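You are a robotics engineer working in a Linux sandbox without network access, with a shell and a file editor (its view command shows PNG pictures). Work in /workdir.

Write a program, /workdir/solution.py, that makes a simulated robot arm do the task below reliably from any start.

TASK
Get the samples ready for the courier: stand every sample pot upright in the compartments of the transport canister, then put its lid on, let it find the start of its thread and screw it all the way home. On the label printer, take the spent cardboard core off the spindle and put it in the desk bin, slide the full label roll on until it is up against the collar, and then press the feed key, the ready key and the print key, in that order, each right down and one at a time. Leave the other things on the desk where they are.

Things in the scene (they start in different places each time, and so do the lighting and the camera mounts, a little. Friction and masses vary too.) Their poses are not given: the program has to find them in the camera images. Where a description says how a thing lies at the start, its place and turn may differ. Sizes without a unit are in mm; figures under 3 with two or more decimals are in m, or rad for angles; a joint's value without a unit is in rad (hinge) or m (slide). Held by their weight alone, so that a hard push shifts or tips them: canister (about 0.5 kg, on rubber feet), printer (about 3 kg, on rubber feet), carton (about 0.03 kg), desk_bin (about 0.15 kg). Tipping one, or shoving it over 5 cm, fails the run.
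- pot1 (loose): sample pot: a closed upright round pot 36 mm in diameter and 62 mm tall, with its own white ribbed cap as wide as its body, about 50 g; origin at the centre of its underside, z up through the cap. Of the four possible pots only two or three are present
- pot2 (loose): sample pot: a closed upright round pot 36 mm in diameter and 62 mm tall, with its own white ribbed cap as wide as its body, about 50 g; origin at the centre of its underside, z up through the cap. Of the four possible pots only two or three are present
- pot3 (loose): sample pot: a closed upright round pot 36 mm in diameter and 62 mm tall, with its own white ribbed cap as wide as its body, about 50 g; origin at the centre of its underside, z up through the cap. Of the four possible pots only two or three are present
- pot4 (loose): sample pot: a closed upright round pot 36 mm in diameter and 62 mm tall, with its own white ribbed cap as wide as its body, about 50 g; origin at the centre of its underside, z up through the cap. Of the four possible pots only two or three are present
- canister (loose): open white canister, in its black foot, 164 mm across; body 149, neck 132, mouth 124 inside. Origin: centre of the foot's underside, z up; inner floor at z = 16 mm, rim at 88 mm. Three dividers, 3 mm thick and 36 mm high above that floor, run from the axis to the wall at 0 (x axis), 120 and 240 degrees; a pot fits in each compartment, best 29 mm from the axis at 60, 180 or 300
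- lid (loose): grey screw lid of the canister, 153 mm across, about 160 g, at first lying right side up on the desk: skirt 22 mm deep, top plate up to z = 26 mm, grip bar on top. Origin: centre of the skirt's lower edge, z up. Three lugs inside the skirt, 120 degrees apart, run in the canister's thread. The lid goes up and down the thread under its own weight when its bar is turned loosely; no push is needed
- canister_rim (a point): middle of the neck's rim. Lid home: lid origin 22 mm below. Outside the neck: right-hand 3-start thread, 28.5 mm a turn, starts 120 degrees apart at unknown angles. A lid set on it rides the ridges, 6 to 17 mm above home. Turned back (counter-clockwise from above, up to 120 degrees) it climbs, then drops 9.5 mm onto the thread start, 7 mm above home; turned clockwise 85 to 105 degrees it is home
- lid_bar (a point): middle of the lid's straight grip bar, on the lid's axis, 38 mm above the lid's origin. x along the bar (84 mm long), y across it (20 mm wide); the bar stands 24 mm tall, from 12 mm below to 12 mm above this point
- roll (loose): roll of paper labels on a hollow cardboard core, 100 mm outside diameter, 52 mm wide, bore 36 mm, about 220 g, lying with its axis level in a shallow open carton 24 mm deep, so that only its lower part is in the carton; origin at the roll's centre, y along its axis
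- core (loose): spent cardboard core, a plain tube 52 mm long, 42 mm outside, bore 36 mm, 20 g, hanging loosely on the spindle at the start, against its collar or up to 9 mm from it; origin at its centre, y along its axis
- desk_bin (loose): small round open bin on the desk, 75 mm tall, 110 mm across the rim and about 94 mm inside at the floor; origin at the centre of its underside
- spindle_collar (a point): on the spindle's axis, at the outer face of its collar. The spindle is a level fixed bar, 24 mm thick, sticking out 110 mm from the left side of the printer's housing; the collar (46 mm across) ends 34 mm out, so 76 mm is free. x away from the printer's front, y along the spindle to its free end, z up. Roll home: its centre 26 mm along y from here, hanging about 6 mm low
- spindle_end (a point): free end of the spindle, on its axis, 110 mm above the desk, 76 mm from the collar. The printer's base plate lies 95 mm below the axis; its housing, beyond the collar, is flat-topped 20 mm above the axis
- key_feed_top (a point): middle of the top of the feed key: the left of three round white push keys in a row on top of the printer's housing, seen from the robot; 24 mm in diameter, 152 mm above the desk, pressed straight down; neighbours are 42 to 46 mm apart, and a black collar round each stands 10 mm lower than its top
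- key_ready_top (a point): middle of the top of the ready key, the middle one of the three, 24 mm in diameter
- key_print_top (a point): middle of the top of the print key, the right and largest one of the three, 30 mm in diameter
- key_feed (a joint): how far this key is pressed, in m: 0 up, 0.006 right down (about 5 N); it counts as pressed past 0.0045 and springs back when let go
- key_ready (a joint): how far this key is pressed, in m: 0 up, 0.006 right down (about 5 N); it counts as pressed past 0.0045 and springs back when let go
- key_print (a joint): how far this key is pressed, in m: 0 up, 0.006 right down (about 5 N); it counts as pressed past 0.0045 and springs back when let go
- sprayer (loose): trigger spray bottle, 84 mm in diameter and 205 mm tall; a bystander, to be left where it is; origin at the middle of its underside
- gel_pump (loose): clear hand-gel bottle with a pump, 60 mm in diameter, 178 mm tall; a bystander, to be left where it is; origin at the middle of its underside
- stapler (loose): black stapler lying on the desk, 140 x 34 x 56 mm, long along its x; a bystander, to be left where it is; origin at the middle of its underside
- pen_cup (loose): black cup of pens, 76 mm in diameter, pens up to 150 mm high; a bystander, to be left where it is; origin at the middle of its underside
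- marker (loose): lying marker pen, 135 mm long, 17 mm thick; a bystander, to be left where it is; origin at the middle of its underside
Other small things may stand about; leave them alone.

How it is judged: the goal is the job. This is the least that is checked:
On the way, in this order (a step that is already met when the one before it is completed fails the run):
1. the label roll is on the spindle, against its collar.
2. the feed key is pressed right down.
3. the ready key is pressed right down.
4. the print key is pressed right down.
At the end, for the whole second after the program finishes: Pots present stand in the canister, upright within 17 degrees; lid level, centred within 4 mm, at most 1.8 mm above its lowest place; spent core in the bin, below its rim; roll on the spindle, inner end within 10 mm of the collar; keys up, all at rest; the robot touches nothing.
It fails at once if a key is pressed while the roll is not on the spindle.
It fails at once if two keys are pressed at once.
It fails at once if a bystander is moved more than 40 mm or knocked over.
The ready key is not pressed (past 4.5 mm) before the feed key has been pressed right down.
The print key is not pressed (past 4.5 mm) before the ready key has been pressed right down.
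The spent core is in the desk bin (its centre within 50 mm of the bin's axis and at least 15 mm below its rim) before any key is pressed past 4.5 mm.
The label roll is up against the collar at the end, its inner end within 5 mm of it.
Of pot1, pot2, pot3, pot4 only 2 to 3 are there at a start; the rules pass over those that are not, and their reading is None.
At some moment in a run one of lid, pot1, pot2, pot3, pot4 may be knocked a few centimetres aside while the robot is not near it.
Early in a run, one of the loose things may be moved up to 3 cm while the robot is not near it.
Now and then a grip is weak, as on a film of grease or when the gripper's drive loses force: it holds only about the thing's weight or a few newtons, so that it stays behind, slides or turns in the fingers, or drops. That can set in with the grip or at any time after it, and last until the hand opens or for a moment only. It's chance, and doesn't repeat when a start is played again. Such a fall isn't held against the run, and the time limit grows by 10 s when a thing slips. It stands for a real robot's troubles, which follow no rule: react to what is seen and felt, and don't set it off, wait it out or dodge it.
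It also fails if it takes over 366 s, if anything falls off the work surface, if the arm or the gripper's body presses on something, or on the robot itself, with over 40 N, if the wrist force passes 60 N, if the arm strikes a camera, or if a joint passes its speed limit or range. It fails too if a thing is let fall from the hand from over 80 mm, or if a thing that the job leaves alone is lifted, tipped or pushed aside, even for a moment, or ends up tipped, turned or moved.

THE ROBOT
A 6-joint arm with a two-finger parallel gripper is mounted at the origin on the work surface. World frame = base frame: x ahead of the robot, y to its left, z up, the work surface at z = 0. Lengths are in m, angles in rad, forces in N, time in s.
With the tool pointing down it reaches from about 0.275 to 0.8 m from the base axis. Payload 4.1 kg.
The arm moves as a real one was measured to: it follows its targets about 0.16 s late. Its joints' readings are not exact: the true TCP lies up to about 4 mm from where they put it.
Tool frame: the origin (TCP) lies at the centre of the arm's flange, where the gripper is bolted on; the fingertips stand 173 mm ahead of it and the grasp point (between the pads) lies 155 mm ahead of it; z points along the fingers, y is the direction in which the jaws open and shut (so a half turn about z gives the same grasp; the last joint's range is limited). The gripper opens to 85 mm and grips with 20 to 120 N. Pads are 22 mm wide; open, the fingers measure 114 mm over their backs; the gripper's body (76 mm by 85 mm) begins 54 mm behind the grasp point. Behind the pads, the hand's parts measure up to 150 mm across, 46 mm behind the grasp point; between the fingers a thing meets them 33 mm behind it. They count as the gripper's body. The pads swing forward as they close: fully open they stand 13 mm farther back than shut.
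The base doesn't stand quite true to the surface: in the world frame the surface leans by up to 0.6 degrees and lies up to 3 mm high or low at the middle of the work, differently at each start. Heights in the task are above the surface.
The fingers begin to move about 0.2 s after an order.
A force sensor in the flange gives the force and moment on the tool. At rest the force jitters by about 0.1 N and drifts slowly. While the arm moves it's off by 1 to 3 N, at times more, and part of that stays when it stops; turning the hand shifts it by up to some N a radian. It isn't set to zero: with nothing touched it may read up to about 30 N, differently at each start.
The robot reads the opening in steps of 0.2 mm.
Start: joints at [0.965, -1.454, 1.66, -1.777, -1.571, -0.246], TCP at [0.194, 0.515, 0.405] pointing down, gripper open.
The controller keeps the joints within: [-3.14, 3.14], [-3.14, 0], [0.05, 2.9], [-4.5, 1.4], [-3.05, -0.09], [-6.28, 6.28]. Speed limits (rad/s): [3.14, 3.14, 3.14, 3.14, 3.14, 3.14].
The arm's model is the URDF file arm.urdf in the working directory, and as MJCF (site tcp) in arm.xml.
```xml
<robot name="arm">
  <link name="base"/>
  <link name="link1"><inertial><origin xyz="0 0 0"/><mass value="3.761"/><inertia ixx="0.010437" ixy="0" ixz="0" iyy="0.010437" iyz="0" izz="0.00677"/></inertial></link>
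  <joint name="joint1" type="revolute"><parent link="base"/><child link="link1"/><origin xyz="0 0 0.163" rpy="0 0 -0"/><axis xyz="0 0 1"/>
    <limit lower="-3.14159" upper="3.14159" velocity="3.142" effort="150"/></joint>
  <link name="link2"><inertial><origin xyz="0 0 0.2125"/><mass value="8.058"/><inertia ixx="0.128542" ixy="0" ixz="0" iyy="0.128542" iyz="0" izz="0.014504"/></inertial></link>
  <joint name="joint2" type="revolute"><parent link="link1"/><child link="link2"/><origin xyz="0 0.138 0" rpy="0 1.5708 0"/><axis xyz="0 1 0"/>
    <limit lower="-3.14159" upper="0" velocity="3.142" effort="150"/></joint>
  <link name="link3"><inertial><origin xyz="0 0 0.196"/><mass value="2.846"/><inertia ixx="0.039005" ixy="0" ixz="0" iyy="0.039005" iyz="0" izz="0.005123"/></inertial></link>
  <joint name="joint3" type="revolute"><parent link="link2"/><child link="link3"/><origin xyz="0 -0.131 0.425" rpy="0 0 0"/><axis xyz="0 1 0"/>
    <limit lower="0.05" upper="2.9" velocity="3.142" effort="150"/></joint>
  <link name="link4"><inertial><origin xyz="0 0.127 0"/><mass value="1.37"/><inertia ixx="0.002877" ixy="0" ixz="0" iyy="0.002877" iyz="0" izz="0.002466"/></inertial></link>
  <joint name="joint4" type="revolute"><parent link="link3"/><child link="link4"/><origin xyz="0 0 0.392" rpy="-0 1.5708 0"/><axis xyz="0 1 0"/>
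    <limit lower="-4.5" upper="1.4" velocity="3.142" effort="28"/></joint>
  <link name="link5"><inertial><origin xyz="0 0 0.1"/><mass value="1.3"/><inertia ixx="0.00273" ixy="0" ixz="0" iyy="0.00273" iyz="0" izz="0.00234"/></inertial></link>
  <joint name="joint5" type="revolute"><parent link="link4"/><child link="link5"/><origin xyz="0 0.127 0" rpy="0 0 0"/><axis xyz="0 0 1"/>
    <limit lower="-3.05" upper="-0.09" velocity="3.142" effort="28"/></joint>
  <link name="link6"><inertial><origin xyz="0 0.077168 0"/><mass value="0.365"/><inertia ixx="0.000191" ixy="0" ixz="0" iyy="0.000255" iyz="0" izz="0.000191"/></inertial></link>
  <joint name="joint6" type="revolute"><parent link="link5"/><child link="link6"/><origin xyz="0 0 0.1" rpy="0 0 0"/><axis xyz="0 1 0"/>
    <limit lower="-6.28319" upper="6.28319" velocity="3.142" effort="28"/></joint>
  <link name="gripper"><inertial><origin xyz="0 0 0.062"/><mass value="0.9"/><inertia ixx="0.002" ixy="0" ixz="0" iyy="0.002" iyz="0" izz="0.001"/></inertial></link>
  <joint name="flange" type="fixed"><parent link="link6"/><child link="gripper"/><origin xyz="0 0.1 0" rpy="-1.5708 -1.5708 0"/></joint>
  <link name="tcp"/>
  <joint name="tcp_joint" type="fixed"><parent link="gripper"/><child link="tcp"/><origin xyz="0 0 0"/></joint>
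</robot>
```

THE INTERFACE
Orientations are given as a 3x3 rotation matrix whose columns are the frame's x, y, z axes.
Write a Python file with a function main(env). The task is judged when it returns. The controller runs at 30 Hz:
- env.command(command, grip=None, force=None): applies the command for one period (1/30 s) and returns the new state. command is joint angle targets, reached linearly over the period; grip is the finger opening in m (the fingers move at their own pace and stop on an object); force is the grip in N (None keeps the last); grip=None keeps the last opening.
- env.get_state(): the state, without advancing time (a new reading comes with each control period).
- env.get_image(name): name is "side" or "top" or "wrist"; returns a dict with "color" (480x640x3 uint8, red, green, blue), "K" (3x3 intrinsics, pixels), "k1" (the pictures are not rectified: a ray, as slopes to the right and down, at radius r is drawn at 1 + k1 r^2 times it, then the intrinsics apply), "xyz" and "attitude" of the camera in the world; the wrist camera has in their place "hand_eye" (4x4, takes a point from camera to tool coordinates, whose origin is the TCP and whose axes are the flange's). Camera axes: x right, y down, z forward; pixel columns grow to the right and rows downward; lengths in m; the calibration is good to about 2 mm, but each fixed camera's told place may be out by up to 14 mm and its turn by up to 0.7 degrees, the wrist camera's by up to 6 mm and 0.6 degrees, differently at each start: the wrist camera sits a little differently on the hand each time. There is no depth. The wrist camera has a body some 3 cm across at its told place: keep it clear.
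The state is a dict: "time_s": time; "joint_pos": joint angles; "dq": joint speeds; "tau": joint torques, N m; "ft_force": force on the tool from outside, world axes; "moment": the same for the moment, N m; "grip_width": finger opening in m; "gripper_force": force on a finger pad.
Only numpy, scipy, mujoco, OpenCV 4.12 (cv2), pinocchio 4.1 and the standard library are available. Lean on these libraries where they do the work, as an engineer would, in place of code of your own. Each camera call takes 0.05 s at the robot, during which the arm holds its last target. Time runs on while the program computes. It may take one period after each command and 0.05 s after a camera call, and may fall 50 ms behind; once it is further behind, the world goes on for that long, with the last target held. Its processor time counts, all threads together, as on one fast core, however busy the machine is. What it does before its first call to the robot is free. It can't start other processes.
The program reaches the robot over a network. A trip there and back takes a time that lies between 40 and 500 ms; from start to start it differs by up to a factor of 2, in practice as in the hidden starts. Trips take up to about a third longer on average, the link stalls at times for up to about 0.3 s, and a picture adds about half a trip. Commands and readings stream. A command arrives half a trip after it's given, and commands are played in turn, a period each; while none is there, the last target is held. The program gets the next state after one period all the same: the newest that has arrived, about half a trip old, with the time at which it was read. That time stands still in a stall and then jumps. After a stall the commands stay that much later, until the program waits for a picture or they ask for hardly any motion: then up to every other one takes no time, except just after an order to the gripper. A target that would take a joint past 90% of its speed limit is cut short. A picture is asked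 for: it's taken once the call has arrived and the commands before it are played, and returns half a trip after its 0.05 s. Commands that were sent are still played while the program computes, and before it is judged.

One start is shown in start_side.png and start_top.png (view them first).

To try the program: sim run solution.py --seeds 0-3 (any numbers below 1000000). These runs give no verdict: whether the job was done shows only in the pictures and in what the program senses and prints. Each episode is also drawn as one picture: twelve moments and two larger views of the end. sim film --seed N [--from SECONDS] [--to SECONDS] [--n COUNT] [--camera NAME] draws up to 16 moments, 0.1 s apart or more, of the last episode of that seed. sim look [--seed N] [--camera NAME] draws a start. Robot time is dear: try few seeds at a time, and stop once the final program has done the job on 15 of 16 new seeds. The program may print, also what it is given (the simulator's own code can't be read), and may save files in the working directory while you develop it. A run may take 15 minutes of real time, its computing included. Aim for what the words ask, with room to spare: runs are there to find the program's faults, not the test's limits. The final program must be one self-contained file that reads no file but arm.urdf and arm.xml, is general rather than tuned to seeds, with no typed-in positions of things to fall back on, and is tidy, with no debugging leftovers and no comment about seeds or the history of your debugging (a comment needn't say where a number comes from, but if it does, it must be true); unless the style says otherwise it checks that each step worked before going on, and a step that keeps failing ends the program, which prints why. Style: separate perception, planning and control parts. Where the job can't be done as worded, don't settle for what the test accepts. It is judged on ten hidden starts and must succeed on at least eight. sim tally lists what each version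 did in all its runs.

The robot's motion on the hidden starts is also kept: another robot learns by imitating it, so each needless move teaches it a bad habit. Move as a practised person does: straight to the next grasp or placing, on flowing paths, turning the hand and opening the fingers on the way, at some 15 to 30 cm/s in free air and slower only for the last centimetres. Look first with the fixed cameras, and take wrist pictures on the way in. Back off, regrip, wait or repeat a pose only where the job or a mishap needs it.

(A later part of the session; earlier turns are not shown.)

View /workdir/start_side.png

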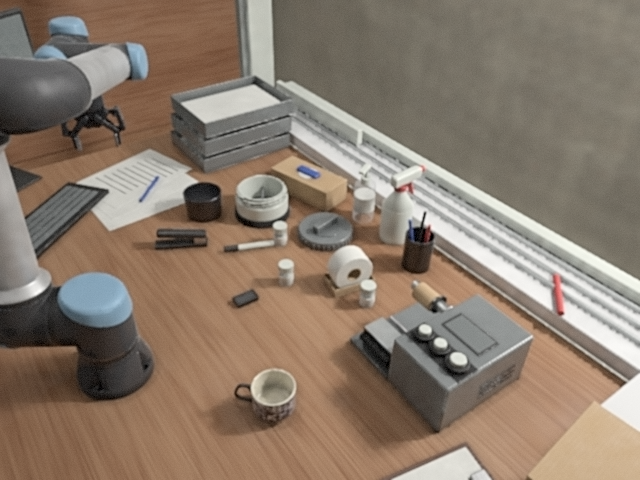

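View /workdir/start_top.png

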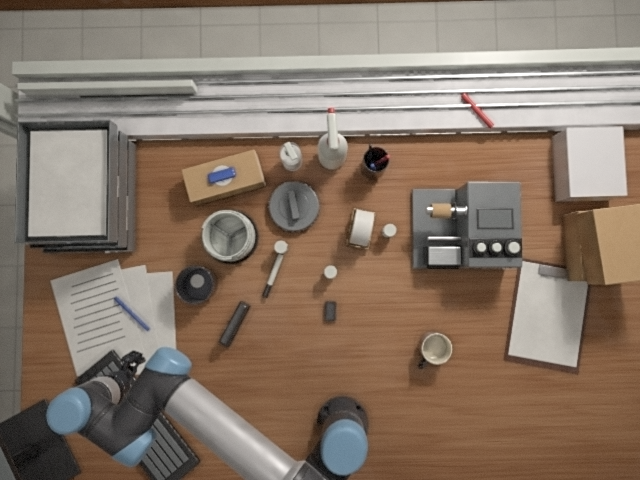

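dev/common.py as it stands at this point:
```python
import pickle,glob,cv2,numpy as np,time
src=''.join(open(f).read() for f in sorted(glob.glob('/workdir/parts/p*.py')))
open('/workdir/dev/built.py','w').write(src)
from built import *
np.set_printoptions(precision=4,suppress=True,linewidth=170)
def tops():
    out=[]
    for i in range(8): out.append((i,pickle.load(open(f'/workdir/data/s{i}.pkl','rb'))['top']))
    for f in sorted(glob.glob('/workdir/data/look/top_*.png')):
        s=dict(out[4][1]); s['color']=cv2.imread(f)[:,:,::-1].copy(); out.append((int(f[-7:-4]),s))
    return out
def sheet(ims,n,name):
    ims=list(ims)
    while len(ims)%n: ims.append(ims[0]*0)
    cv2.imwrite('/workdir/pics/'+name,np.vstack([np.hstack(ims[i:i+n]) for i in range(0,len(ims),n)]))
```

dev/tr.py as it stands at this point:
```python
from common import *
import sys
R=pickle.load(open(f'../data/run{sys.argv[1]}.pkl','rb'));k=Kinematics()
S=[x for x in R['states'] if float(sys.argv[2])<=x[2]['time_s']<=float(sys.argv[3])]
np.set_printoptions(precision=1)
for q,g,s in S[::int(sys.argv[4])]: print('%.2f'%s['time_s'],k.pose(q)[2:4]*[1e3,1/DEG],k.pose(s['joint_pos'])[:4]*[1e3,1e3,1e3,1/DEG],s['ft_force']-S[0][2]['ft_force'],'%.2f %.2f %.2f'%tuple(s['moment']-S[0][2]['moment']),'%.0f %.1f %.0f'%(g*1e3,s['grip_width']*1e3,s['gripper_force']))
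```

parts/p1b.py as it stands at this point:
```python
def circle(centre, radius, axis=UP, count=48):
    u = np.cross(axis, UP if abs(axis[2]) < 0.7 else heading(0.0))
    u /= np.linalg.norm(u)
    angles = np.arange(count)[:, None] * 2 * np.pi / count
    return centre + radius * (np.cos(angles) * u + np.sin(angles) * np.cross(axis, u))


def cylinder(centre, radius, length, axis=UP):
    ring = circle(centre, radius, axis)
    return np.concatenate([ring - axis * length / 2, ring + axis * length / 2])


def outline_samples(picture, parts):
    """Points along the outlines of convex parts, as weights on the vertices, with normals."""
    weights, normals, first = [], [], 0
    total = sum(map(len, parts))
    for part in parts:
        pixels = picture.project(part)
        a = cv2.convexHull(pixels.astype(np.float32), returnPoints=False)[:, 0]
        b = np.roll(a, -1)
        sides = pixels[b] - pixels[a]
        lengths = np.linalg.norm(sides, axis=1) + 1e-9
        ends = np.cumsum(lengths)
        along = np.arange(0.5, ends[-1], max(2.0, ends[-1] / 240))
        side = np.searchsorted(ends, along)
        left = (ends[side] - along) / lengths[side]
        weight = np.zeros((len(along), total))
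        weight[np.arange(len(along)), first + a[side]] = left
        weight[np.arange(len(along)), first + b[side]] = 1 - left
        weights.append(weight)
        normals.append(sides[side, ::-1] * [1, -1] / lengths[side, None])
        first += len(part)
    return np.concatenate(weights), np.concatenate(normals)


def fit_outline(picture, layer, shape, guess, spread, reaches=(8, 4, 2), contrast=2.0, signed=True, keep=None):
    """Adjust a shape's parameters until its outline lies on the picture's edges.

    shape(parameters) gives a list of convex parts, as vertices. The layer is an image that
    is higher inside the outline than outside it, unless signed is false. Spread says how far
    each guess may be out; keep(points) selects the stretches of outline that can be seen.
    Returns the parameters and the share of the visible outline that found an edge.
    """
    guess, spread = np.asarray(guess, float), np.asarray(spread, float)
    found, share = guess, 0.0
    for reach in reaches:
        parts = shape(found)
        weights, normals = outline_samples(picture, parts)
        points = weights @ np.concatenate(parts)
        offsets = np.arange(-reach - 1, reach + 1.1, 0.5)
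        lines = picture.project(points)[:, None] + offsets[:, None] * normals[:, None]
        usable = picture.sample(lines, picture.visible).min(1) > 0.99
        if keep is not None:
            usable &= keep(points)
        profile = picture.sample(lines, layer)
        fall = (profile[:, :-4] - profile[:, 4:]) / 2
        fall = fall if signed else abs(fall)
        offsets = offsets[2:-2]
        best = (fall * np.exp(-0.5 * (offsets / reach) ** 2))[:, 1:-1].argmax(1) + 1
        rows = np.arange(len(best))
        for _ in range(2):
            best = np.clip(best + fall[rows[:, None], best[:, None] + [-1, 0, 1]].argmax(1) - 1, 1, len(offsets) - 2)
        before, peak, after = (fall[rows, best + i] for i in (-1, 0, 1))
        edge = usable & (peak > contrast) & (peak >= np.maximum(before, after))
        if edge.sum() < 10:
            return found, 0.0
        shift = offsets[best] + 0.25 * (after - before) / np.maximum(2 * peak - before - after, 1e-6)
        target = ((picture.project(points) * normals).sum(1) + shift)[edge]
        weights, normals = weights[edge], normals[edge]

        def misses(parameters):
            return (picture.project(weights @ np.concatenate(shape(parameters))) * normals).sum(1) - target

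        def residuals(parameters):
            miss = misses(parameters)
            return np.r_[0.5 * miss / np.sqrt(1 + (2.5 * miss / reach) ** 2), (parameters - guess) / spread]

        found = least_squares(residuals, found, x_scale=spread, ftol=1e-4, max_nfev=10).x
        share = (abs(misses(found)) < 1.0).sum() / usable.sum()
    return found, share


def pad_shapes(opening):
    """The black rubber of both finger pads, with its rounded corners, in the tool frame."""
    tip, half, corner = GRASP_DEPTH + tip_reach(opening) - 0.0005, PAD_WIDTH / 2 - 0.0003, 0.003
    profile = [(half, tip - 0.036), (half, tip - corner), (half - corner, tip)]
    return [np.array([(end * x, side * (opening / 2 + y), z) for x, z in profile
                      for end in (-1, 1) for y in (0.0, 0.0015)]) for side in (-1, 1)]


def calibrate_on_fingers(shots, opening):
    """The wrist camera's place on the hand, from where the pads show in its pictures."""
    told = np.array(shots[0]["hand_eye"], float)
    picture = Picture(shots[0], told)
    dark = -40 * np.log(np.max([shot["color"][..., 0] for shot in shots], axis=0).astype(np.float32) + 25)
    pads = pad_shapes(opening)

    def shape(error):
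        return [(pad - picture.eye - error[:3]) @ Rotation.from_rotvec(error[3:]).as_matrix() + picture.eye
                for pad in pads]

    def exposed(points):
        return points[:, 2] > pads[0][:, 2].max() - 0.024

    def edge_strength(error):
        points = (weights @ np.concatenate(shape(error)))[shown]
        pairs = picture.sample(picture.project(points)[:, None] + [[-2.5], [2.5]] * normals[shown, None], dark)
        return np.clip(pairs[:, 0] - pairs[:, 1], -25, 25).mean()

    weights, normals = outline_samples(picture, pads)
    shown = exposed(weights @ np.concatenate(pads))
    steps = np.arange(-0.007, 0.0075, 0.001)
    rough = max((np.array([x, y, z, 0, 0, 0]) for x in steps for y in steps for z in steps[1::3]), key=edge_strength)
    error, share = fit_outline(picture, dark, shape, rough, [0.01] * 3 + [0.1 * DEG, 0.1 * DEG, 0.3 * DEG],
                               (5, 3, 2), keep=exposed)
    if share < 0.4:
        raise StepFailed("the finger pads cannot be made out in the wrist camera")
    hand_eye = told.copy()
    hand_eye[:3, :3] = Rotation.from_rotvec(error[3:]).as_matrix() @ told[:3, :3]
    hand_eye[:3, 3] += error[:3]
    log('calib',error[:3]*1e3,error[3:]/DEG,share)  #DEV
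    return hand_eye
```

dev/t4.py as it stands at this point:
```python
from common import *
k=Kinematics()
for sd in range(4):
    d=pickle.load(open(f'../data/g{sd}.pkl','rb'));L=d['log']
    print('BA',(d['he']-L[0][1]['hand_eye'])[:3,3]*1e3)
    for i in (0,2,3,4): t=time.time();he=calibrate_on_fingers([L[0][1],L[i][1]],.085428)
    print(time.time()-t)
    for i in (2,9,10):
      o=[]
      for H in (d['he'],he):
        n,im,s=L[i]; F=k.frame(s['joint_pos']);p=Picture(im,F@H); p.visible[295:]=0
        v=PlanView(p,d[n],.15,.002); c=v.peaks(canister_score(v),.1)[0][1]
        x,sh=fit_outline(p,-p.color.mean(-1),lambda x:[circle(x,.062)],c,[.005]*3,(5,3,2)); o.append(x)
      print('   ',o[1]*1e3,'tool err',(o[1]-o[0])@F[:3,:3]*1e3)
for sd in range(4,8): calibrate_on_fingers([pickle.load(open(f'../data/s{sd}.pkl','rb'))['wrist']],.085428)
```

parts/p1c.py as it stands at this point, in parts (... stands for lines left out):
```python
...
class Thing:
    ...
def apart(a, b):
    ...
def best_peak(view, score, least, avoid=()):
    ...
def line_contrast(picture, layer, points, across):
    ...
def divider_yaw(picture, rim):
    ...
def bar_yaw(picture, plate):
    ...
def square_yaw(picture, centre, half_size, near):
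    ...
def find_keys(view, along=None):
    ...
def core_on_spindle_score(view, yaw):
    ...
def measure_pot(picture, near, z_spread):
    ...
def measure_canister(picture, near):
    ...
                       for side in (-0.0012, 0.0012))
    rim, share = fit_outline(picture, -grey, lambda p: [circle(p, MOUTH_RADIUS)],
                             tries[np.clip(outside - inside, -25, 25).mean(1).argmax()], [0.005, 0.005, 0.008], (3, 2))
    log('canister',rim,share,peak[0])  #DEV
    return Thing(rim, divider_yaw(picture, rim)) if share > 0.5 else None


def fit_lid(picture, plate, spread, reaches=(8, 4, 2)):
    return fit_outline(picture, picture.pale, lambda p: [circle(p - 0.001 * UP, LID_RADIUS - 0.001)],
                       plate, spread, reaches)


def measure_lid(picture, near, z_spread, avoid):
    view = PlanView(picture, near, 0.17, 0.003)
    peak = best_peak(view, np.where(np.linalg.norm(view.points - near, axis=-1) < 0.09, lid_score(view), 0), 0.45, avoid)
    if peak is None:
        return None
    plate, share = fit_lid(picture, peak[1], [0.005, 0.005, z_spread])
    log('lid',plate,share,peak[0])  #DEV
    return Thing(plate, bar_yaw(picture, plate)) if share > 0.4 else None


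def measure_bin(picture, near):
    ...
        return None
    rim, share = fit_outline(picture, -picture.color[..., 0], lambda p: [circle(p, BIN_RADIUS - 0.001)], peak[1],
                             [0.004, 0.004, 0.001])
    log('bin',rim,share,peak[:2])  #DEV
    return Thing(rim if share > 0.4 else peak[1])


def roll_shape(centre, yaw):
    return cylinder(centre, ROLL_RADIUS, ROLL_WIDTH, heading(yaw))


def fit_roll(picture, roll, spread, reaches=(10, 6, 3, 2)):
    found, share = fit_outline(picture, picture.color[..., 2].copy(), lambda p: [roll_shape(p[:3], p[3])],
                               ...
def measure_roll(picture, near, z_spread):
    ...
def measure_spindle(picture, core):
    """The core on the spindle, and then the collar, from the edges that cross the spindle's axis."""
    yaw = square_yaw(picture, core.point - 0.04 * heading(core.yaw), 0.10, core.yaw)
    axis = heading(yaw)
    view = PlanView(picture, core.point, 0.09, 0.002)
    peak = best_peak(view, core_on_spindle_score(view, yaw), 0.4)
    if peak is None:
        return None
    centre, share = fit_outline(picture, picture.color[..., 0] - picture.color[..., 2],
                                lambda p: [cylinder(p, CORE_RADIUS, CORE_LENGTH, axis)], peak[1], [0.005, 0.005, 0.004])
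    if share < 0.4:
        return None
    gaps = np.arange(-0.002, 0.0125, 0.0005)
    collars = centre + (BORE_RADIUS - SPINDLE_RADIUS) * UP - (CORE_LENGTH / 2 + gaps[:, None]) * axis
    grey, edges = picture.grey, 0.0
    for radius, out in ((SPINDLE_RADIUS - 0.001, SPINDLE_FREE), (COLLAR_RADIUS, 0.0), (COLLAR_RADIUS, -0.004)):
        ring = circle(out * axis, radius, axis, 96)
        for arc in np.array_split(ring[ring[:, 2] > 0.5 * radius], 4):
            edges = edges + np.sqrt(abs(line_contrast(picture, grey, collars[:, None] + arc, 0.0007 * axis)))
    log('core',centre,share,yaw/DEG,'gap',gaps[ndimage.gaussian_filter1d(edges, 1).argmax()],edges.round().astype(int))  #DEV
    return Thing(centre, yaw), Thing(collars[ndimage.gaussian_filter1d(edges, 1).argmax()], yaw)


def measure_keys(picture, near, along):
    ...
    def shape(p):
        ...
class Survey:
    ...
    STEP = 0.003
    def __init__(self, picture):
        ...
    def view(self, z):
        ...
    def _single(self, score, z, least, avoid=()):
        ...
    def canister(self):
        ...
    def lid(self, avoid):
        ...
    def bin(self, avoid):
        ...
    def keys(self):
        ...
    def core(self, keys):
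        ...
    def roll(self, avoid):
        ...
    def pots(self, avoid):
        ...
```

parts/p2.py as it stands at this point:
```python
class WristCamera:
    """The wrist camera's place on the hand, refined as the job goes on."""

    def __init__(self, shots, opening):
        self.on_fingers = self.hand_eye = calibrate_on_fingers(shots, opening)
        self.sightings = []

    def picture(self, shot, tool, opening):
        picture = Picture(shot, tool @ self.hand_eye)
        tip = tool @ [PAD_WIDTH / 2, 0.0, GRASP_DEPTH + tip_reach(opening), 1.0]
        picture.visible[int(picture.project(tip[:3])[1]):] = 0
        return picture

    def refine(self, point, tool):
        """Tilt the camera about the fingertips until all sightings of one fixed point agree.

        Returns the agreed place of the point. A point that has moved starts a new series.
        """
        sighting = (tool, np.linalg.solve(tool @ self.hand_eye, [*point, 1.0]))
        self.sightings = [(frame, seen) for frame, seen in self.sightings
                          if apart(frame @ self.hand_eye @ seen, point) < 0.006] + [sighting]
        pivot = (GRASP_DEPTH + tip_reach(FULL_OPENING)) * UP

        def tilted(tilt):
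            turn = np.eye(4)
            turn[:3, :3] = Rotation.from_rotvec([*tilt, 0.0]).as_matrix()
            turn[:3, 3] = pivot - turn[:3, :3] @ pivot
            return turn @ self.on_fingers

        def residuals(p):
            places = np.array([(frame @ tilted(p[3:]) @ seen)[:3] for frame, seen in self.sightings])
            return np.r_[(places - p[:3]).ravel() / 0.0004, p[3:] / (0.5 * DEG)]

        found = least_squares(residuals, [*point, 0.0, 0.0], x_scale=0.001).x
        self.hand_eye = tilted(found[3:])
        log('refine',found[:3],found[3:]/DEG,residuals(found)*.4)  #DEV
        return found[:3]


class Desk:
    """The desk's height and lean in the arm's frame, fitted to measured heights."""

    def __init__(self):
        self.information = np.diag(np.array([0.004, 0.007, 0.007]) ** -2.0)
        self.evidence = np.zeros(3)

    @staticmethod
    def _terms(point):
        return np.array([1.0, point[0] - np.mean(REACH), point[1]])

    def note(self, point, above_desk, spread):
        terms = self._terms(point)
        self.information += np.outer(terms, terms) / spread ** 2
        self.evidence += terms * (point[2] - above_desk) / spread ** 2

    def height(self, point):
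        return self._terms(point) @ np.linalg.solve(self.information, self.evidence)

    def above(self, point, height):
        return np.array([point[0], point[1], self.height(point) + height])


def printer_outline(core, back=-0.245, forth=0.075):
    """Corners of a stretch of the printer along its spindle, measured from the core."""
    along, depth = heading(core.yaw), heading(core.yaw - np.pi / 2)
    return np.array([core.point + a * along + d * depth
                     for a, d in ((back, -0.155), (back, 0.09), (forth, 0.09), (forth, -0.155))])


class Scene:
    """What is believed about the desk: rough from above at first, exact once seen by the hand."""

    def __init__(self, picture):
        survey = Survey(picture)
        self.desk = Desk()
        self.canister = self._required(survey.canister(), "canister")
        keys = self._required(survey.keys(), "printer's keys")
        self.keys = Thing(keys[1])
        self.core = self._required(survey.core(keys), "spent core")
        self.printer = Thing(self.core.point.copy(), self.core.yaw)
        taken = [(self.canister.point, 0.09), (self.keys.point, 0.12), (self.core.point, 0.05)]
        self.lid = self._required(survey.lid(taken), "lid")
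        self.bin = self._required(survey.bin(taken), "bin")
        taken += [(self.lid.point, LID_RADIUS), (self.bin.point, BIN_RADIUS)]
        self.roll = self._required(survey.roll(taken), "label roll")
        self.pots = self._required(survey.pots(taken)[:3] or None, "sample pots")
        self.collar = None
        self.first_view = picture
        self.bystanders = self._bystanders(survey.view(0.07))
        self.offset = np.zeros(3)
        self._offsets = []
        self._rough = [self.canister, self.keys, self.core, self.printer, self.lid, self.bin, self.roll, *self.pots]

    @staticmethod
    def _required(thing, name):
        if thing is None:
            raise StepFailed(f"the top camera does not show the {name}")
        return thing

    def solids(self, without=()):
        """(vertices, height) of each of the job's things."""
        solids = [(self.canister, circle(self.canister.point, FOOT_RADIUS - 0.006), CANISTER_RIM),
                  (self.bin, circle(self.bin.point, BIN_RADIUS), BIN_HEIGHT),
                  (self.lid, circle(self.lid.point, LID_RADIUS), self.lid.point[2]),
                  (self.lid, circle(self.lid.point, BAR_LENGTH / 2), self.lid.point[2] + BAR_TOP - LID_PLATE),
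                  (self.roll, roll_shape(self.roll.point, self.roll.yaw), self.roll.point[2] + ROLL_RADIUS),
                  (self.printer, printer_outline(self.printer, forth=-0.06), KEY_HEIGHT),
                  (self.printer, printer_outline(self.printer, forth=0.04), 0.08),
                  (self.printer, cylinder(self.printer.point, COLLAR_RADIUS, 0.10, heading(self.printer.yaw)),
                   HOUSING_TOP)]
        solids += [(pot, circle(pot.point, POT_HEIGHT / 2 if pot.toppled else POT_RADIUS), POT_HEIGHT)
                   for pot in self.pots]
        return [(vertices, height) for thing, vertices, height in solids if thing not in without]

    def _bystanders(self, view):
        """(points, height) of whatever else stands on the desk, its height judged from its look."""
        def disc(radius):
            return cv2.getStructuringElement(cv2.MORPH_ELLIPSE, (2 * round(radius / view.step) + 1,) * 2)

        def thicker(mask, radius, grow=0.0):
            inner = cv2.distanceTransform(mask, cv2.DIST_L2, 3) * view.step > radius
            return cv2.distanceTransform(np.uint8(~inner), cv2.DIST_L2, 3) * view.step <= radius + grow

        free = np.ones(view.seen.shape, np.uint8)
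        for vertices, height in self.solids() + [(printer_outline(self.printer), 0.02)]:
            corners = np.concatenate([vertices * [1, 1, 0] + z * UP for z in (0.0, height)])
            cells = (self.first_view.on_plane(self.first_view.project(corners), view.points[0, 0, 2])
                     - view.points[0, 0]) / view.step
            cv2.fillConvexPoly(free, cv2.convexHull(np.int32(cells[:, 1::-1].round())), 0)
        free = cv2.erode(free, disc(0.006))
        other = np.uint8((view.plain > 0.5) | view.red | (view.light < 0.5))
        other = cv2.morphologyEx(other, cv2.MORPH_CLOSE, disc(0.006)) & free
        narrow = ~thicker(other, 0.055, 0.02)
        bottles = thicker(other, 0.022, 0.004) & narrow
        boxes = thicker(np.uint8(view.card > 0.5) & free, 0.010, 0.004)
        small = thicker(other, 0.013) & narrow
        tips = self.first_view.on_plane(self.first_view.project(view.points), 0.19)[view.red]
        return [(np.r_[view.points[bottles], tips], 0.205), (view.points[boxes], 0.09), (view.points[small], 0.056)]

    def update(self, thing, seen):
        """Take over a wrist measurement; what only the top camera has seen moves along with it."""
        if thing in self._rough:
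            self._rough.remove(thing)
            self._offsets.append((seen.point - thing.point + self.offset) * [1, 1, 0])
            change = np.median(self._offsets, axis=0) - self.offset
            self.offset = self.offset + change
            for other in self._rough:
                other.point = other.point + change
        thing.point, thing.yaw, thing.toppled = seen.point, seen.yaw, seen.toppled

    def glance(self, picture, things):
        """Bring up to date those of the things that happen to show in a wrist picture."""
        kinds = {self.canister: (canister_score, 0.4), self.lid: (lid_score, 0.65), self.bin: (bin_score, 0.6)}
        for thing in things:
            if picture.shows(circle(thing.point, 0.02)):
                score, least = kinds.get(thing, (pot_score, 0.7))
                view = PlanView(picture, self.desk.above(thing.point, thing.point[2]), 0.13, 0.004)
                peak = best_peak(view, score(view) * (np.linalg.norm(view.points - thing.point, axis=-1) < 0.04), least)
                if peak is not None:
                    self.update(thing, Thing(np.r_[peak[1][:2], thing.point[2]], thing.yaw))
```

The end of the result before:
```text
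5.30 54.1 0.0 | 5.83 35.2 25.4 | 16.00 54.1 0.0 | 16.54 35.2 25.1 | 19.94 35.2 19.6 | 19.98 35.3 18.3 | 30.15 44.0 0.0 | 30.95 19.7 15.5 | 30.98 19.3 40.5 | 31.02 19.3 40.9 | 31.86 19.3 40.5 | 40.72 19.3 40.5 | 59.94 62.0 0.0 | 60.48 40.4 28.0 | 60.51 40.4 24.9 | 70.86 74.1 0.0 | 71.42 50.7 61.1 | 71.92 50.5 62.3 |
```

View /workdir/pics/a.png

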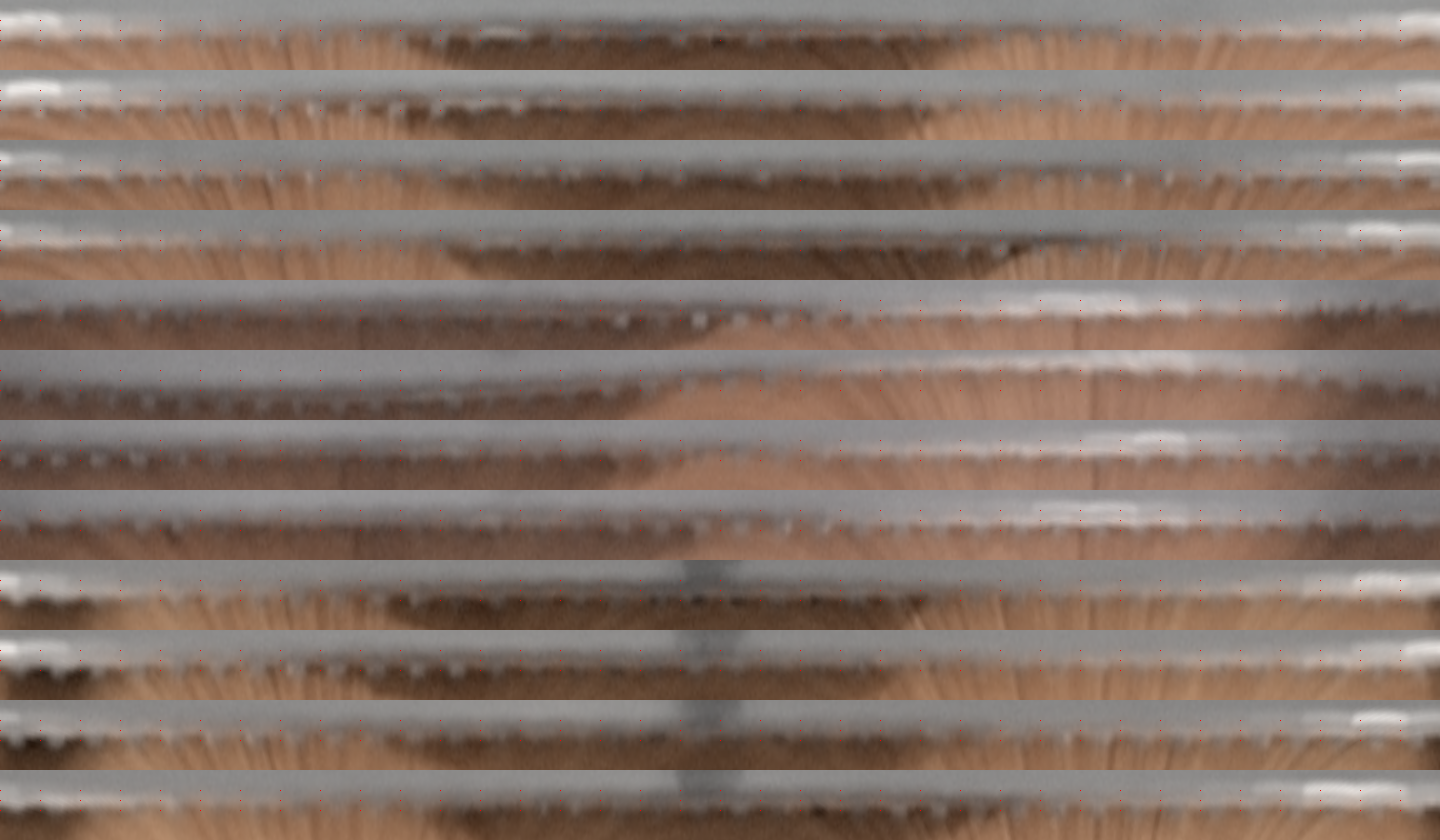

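```bash
cd /workdir; python - <<'E'
s=open('parts/p1b.py').read()
s=s.replace("found = least_squares(residuals, found, x_scale=spread, ftol=1e-4, max_nfev=10).x","found = found + spread * least_squares(lambda change: residuals(found + spread * change),\n                                               np.zeros(len(found)), ftol=1e-4, max_nfev=15).x")
open('parts/p1b.py','w').write(s)
E
cd dev; cat > t9.py <<'E'
from common import *
import built; built.log=lambda *a:0
k=Kinematics(); np.set_printoptions(precision=1)
R=pickle.load(open('../data/run0.pkl','rb'))
for name in ('pale','warm'):
 for sg in (.0008,.0014):
  def fit(p,c):
    s=sg*p.K[0,0]/np.linalg.norm(c-p.eye)
    lay=cv2.GaussianBlur(p.pale if name=='pale' else -300*warmth(p.color),(0,0),s)
    return fit_outline(p,lay,lambda x:[circle(x-.002*UP,.0750)],c,[.005,.005,.02],(12,6,4),contrast=1)
  print(name,sg)
  for sd in range(3):
    d=pickle.load(open(f'../data/g{sd}.pkl','rb'));L=d['log']; pl=d['plane']; X=[]
    for n,im,s in L[5:9]:
        p=Picture(im,k.frame(s['joint_pos']+d['dq'])@d['he']); p.visible[290:]=0
        c,sh=fit(p,measure_lid(p,d['lid'],.02,[]).point); X.append(np.r_[c*1e3,sh*10])
    X=np.array(X); X[:,2]-=26+1e3*(pl[0]+pl[1]*(c[0]-.5)+pl[2]*c[1]); print('  ',X.mean(0),X.std(0))
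  o=[]
  for i in range(5,15):
    sh,F,pose,w=R['pics'][i]; p=Picture(sh,F); p.visible[292:]=0
    c,s=fit(p,np.array([.5154,.4163,.03]) if i==5 else pose[:3]-.026*UP); o.append(str(np.r_[(c-[.5154,.4163,.026] if i<7 else c-[.6634,-.0289,.0971])*1e3,s*10]))
  print('  ',*o)
E
python t9.py
```

```text
pale 0.0008
   [513.  410.5  -0.1   8.1] [0.4 0.5 2.4 0.6]
   [672.3 115.8  -1.6   8.3] [0.6 0.6 2.  0.9]
   [474.2 284.8   3.    8. ] [0.7 0.5 0.2 0.4]
   [ 0.1 -0.5  3.4  7.6] [ 1.3 -2.5  4.6  7. ] [ -1.4   0.4 166.4   4.4] [-2.4 -0.9 28.1  5.4] [0.8 0.2 8.  5.2] [-0.2  0.9 10.7  5.4] [ 0.5 -0.7 10.1  5.8] [0.8 1.6 6.7 6.4] [-1.5 -1.1 -5.2  5.2] [-1.4 -1.1 -5.3  5.1]
pale 0.0014
   [512.8 410.4   0.    8.1] [0.2 0.3 1.2 0.1]
   [672.3 115.9  -1.6   8.6] [0.4 0.4 1.2 0.6]
   [474.7 284.5   1.1   8.3] [0.3 0.1 0.9 0.3]
   [-0.7 -0.5  5.   7.5] [ 0.9 -2.3  5.7  6.6] [ -1.3   0.6 166.4   3.6] [-2.6 -0.9 27.4  4.9] [ 0.3 -0.   7.1  5.7] [-0.9  0.9 11.9  3.5] [ 0.7 -0.9 10.4  4.3] [-0.3  1.1  7.9  4.3] [ 1.3 -0.8 -1.6  5. ] [ 1.2 -0.8 -1.9  4.9]
warm 0.0008
   [512.1 410.4   4.7   7.7] [0.9 0.9 0.  0.3]
   [671.9 117.4   3.6   7.9] [0.7 0.7 0.1 0.7]
   [474.3 285.    5.4   8.2] [1.  0.9 0.1 0.2]
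   [-2.  -1.6  9.2  7. ] [ 1.  -2.7  5.   6.3] [ -2.3   0.2 168.    3.1] [-2.5 -0.5 28.3  5.3] [-1.6  0.2  6.3  3.4] [-1.2 -1.4  8.7  4.8] [ 2.1 -1.1  8.1  4.1] [-0.  -1.   4.3  3.5] [-1.2 -0.3 -3.2  4. ] [-1.1 -0.2 -3.2  4.3]
warm 0.0014
   [512.2 410.5   4.    8. ] [0.8 0.8 0.1 0.1]
   [672.  117.3   3.    8.5] [0.6 0.6 0.3 0.4]
   [474.4 285.    4.8   8.4] [0.9 0.8 0.2 0.3]
   [-1.8 -1.4  8.4  7.4] [ 0.1 -2.6  6.6  5.8] [ -3.5  -0.2 167.6   3.9] [-2.6 -0.5 28.2  5.5] [-0.2  0.3  8.   5.3] [-0.9 -1.3  8.5  4.2] [ 2.3 -0.6  6.4  4.1] [ 0.3 -1.7  3.9  3. ] [-0.3 -0.4 -2.4  3.8] [-0.1 -0.3 -2.3  4.4]
```

```bash
cd /workdir/dev; python - <<'E'
from common import *
k=Kinematics();np.set_printoptions(precision=2)
S=pickle.load(open('../data/run0.pkl','rb'))['states']
for i in range(8,len(S)):
    if S[i][2]['time_s']-S[i-1][2]['time_s']>.3: print('%.1f'%S[i][2]['time_s'],np.array([np.linalg.norm((k.pose(S[j][2]['joint_pos'])-k.pose(S[i-1][0]))[:3])*1e3 for j in range(i-7,i+1)]),'%.2f'%(S[i][2]['time_s']-S[i-1][2]['time_s']))
E
python tr.py 0 30.3 31.9 3;python tr.py 0 38 42 6
```

```text
4.3 [32.55 26.93 21.63 16.83 12.64  9.16  6.42  0.  ] 0.57
8.3 [40.12 32.63 25.9  20.01 15.02 10.93  7.74  0.08] 0.44
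15.0 [30.67 24.39 20.21 14.27 10.46  7.45  5.18  0.04] 0.40
19.2 [31.48 26.77 19.85 15.18 11.28  8.14  5.73  0.1 ] 0.40
26.2 [33.73 26.82 20.74 15.55 11.28  7.96  5.44  0.02] 0.46
29.2 [82.2  72.94 63.81 54.94 46.47 38.55 31.33  0.09] 0.52
31.5 [0.04 0.05 0.28 0.18 0.17 0.17 0.17 0.18] 0.41
34.8 [21.08 17.74 14.44 11.3   8.42  6.01  4.13  0.16] 0.39
36.3 [35.86 28.73 23.89 17.   12.41  8.73  5.95  0.15] 0.39
42.4 [11.61 11.29 10.55  9.32  7.76  6.06  4.46  0.03] 0.39
44.7 [3.51 3.58 3.62 3.66 3.72 3.74 3.82 4.11] 0.43
47.0 [1.63 1.76 1.88 1.94 1.99 2.06 2.12 2.27] 0.38
49.3 [2.52 2.34 2.11 1.98 1.88 1.78 1.66 1.51] 0.40
55.8 [0.05 0.05 0.05 0.05 0.05 0.06 0.05 0.05] 0.40
56.6 [0.06 0.05 0.05 0.05 0.02 0.01 0.01 0.01] 0.39
58.9 [23.93 19.14 14.94 11.33  8.33  5.94  4.12  0.03] 0.39
64.5 [46.66 38.63 31.25 24.66 18.92 14.1  11.07  0.09] 0.40
67.5 [63.39 56.   50.28 40.81 33.61 26.94 21.    0.19] 0.41
69.9 [29.61 23.67 18.44 13.98 10.3   7.37  5.11  0.01] 0.47
74.0 [34.61 29.55 21.89 16.66 13.26  8.62  5.89  0.16] 0.39
82.5 [74.26 67.49 60.09 52.33 44.54 37.01 29.98  0.2 ] 0.45
84.2 [34.   27.08 21.   15.81 11.51  8.11  5.56  0.02] 0.49
30.35 [  52.7 -100.5] [ 515.4  416.4   62.4 -100.5] [0. 0. 0.] 0.00 0.00 0.00 0 44.0 0
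30.45 [  52.7 -100.5] [ 515.3  416.3   57.4 -100.5] [-0.6 -0.3  1.1] -0.01 0.00 -0.00 0 44.0 0
30.55 [  52.7 -100.5] [ 515.4  416.3   55.5 -100.5] [-0.7 -0.9  1.8] -0.02 0.01 -0.01 0 44.0 0
30.65 [  52.7 -100.5] [ 515.4  416.3   53.7 -100.5] [-0.7 -0.1  1.6] -0.02 0.02 -0.02 0 44.0 0
30.75 [  52.7 -100.5] [ 515.4  416.3   53.  -100.5] [-1.2  0.2  2.2] -0.01 0.02 -0.02 0 44.0 0
30.85 [  52.7 -100.5] [ 515.4  416.3   52.7 -100.5] [-0.5  0.1  2.2] -0.01 -0.00 -0.01 0 34.4 0
30.95 [  52.7 -100.5] [ 515.4  416.3   52.7 -100.5] [-0.8 -1.4 14.3] -0.34 -0.13 -0.15 0 19.7 16
31.05 [  52.7 -100.5] [ 515.5  416.3   52.8 -100.5] [-1.2 -0.1  3.2] -0.05 0.06 -0.01 0 19.3 41
31.52 [  52.7 -100.5] [ 515.5  416.3   52.8 -100.5] [-0.9 -0.4  3.2] -0.05 0.05 -0.02 0 19.3 41
31.62 [  55.4 -100.5] [ 515.5  416.3   52.8 -100.5] [-1.1 -0.3  3.6] -0.04 0.05 -0.03 0 19.3 41
31.73 [  65.8 -100.5] [ 515.5  416.3   52.8 -100.5] [-1.  -0.6  3.3] -0.04 0.06 -0.03 0 19.3 41
31.82 [  85.2 -100.5] [ 515.4  416.3   52.9 -100.5] [-0.1  0.1  0.9] 0.01 -0.11 -0.01 0 19.3 41
38.02 [138.2 171.9] [663.3 -28.9 139.9 171.9] [0. 0. 0.] 0.00 0.00 0.00 0 19.3 40
38.22 [137.2 171.9] [663.4 -28.9 138.9 171.9] [ 0.6 -0.9  0. ] -0.03 -0.02 0.01 0 19.3 40
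38.42 [136.2 171.9] [663.4 -28.9 137.9 171.9] [ 0.8 -0.4  0.3] -0.01 -0.03 0.01 0 19.3 40
38.62 [135.2 171.9] [663.4 -28.9 136.9 171.9] [ 0.2 -0.1  0.3] -0.02 -0.00 0.00 0 19.3 40
38.82 [134.2 171.9] [663.4 -28.9 135.9 171.9] [ 0.9 -0.  -0.4] -0.08 -0.10 0.01 0 19.3 40
39.02 [133.2 171.9] [663.4 -28.9 134.9 171.9] [0.7 0.2 0.1] -0.06 -0.10 0.01 0 19.3 40
39.22 [132.2 171.9] [663.4 -28.9 133.9 171.9] [ 0.1  0.7 -0.1] -0.05 -0.08 -0.00 0 19.3 40
39.42 [131.2 171.9] [663.4 -28.9 132.9 171.9] [0.5 0.3 0.1] -0.05 -0.09 0.00 0 19.3 40
39.62 [130.2 171.9] [663.4 -28.9 131.9 171.9] [0.6 0.7 1. ] 0.02 -0.01 0.00 0 19.3 40
39.82 [129.2 171.9] [663.4 -28.9 130.9 171.9] [0.4 0.6 0.9] 0.01 -0.05 0.01 0 19.3 40
40.02 [128.2 171.9] [663.4 -28.9 129.9 171.9] [0.8 0.4 0. ] 0.01 -0.12 0.01 0 19.3 39
40.22 [127.2 171.9] [663.6 -29.  129.2 171.9] [ 1.3 -0.1  2.4] -0.04 -0.30 0.03 0 19.3 40
40.42 [126.2 171.9] [663.7 -29.  128.3 171.9] [ 1.8 -0.2  3.6] -0.08 -0.43 0.01 0 19.3 40
40.62 [125.2 171.9] [663.7 -29.  127.3 171.9] [2.3 0.2 3.3] -0.03 -0.47 -0.01 0 19.3 40
40.81 [124.2 171.9] [663.7 -29.  126.4 171.9] [2.1 0.1 3.3] -0.03 -0.45 -0.03 0 19.3 41
41.02 [123.7 171.9] [663.7 -29.1 125.5 171.9] [-0.3 -0.5  6.5] -0.04 0.01 -0.01 24 19.3 42
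41.22 [123.7 171.9] [663.7 -29.1 124.6 171.9] [ 0.1 -0.7  6. ] -0.03 0.00 -0.01 24 19.3 43
41.42 [123.7 171.9] [663.6 -29.1 124.1 171.9] [ 0.6 -0.9  4.8] -0.32 -0.09 -0.01 24 23.8 2
41.62 [131.  171.9] [663.6 -29.1 124.1 171.9] [-0.  -0.7  5.1] -0.30 0.06 -0.00 24 24.0 2
41.82 [135.9 171.9] [663.4 -29.  124.6 171.9] [0.2 0.2 0.8] 0.02 0.00 0.00 24 24.0 0
```

```bash
cd /workdir; python - <<'E'
s=open('parts/p1c.py').read()
a=s.index("def fit_lid"); b=s.index("def measure_lid")
s=s[:a]+'''def fit_lid(picture, plate, spread, reaches=(12, 6, 4)):
    """The lid's edge is rounded and ribbed, so it is looked for in a softened picture."""
    soft = cv2.GaussianBlur(picture.pale, (0, 0), 0.0014 * picture.K[0, 0] / np.linalg.norm(plate - picture.eye))
    return fit_outline(picture, soft, lambda p: [circle(p - 0.002 * UP, LID_RADIUS - 0.0015)],
                       plate, spread, reaches, contrast=1.0)


'''+s[b:]
s=s.replace("lambda p: [cylinder(p, CORE_RADIUS, CORE_LENGTH, axis)], peak[1], [0.005, 0.005, 0.004])","lambda p: [cylinder(p, CORE_RADIUS - 0.0004, CORE_LENGTH - 0.001, axis)],\n                                peak[1], [0.005, 0.005, 0.004])")
s=s.replace('''def fit_lid(''','''def pot_in_compartment(picture, rim, angle):
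    """Whether a level cap shows, at a standing pot's height, in the compartment at this angle."""
    near = rim + 0.032 * heading(angle) + (CANISTER_FLOOR + POT_HEIGHT - CANISTER_RIM) * UP
    view = PlanView(picture, near, 0.045, 0.0015)
    score = view.ring(view.light, 0.012, 0.017) - view.ring(view.light, 0.019, 0.023)
    peak = best_peak(view, score * (np.linalg.norm(view.points - near, axis=-1) < 0.02), 0.05)
    if peak is None:
        return False
    cap, share = fit_outline(picture, picture.grey, lambda p: [circle(p, POT_RADIUS)], peak[1],
                             [0.003, 0.003, 0.004], (4, 2))
    log('in slot',angle,cap-near,share,peak[0])  #DEV
    return share > 0.6 and abs(cap[2] - near[2]) < 0.012


def measure_held_pot(picture, cap, yaw):
    """Where the cap of the pot between the fingers is, given where it was when gripped."""
    grey, edge = picture.grey, circle(0.0, 1.0)
    ahead, down = np.mgrid[-8:9, -6:21].reshape(2, -1, 1) * 0.001
    tries = cap + ahead * heading(yaw) - down * UP
    inside, outside = (picture.sample(picture.project(tries[:, None] + (POT_RADIUS + side) * edge), grey)
                       for side in (-0.001, 0.0007))
    found, share = fit_outline(picture, grey, lambda p: [circle(p, POT_RADIUS)],
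                               tries[np.clip(inside - outside, -5, 20).mean(1).argmax()], [0.002] * 3, (4, 3))
    log('held pot',(found-cap)@heading(yaw),(found-cap)[2],share)  #DEV
    return found if share > 0.4 else None


def fit_lid(''')
s=s.replace('''def roll_shape(''','''def core_in_bin(picture, rim):
    view = PlanView(picture, rim + (2 * CORE_RADIUS - BIN_HEIGHT) * UP, 0.05, 0.002)
    through_mouth = picture.on_plane(picture.project(view.points), rim[2])
    inside = np.linalg.norm(through_mouth - rim, axis=-1) < BIN_RADIUS - 0.008
    log('core in bin',(view.wood * view.seen * inside * (view.light > 0.4)).sum() * view.step ** 2*1e6)  #DEV
    return (view.wood * view.seen * inside * (view.light > 0.4)).sum() * view.step ** 2 > 0.15 * CORE_RADIUS * CORE_LENGTH


def roll_shape(''')
open('parts/p1c.py','w').write(s)

s=open('parts/p1b.py').read()
s=s.replace("abs(misses(found)) < 1.0","abs(misses(found)) < reach / 2")
s=s.replace('''def calibrate_on_fingers''','''def finger_shapes(opening):
    """Convex bodies that cover the pads, links and palm, in the tool frame."""
    tip, half = GRASP_DEPTH + tip_reach(opening) + 0.001, opening / 2
    sections = [(0.012, [(half - 0.001, tip), (half + 0.016, tip), (half - 0.001, tip - 0.05), (half + 0.02, tip - 0.05)]),
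                (0.021, [(0.004, 0.075), (half + 0.002, tip - 0.042), (half + 0.036, tip - 0.042), (0.08, 0.06)]),
                (0.034, [(0.0, 0.087), (0.045, 0.087), (0.0, 0.05), (0.045, 0.05)])]
    return [np.array([(end * x, side * y, z) for y, z in section for end in (-1, 1)])
            for x, section in sections for side in (-1, 1)]


def calibrate_on_fingers''')
open('parts/p1b.py','w').write(s)

s=open('parts/p2.py').read()
a=s.index("        tip = tool @ [PAD"); b=s.index("        return picture")
s=s[:a]+'''        for shape in finger_shapes(opening):
            picture.hide(shape @ tool[:3, :3].T + tool[:3, 3])
'''+s[b:]
open('parts/p2.py','w').write(s)
E
cd dev; cat > t10.py <<'E'
from common import *
R=pickle.load(open('../data/run0.pkl','rb')); ims=[]
def P(i):
    sh,F,pose,w=R['pics'][i]; p=Picture(sh,F)
    for s in finger_shapes(w): p.hide(placed(s,pose))
    im=sh['color'][:,:,::-1].copy(); im[p.visible==0,1]+=40; ims.append(im)
    return p,pose
P(0)
for i in (1,3): p,pose=P(i); measure_held_pot(p,pose[:3]+.002*UP,pose[3]);measure_held_pot(p,pose[:3]+.012*UP,pose[3])
p,pose=P(4); c=measure_canister(p,np.array([.66,-.03,.09])); print([pot_in_compartment(p,c.point,c.yaw+a*DEG) for a in (60,180,300)])
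p,pose=P(9); print(fit_lid(p,pose[:3]-.026*UP,[.003,.003,.01]))
p,pose=P(17); core_in_bin(p,np.array([.5138,.2519,.081]))
p,pose=P(19); fit_roll(p,Thing(np.array([ 0.6239,-0.2055,0.1123]),1.603),[.005,.005,.005,.02],(12,6,4,3))
P(21)
sheet(ims,3,'a.png')
E
python t10.py
```

View /workdir/pics/a.png

```text
held pot 0.0013 0.0042 0.9512
held pot 0.0013 -0.0058 0.9512
held pot -0.0016 -0.0021 1.0
held pot -0.0016 -0.0121 1.0
canister [ 0.6633 -0.0284  0.0932] 0.9833 0.5465
in slot 2.6354 [-0.0184  0.0065 -0.0004] 0.3253 0.1816
in slot 4.7298 [-0.0131  0.0055  0.0015] 0.9259 1.067
in slot 6.8242 [ 0.0027 -0.0149 -0.    ] 0.9737 1.0624
[np.False_, np.True_, np.True_]
(array([ 0.6638, -0.0288,  0.1046]), np.float64(0.7226277372262774))
core in bin 2058.5808
roll [ 0.6246 -0.2061  0.1056  1.6019] 0.7143
```

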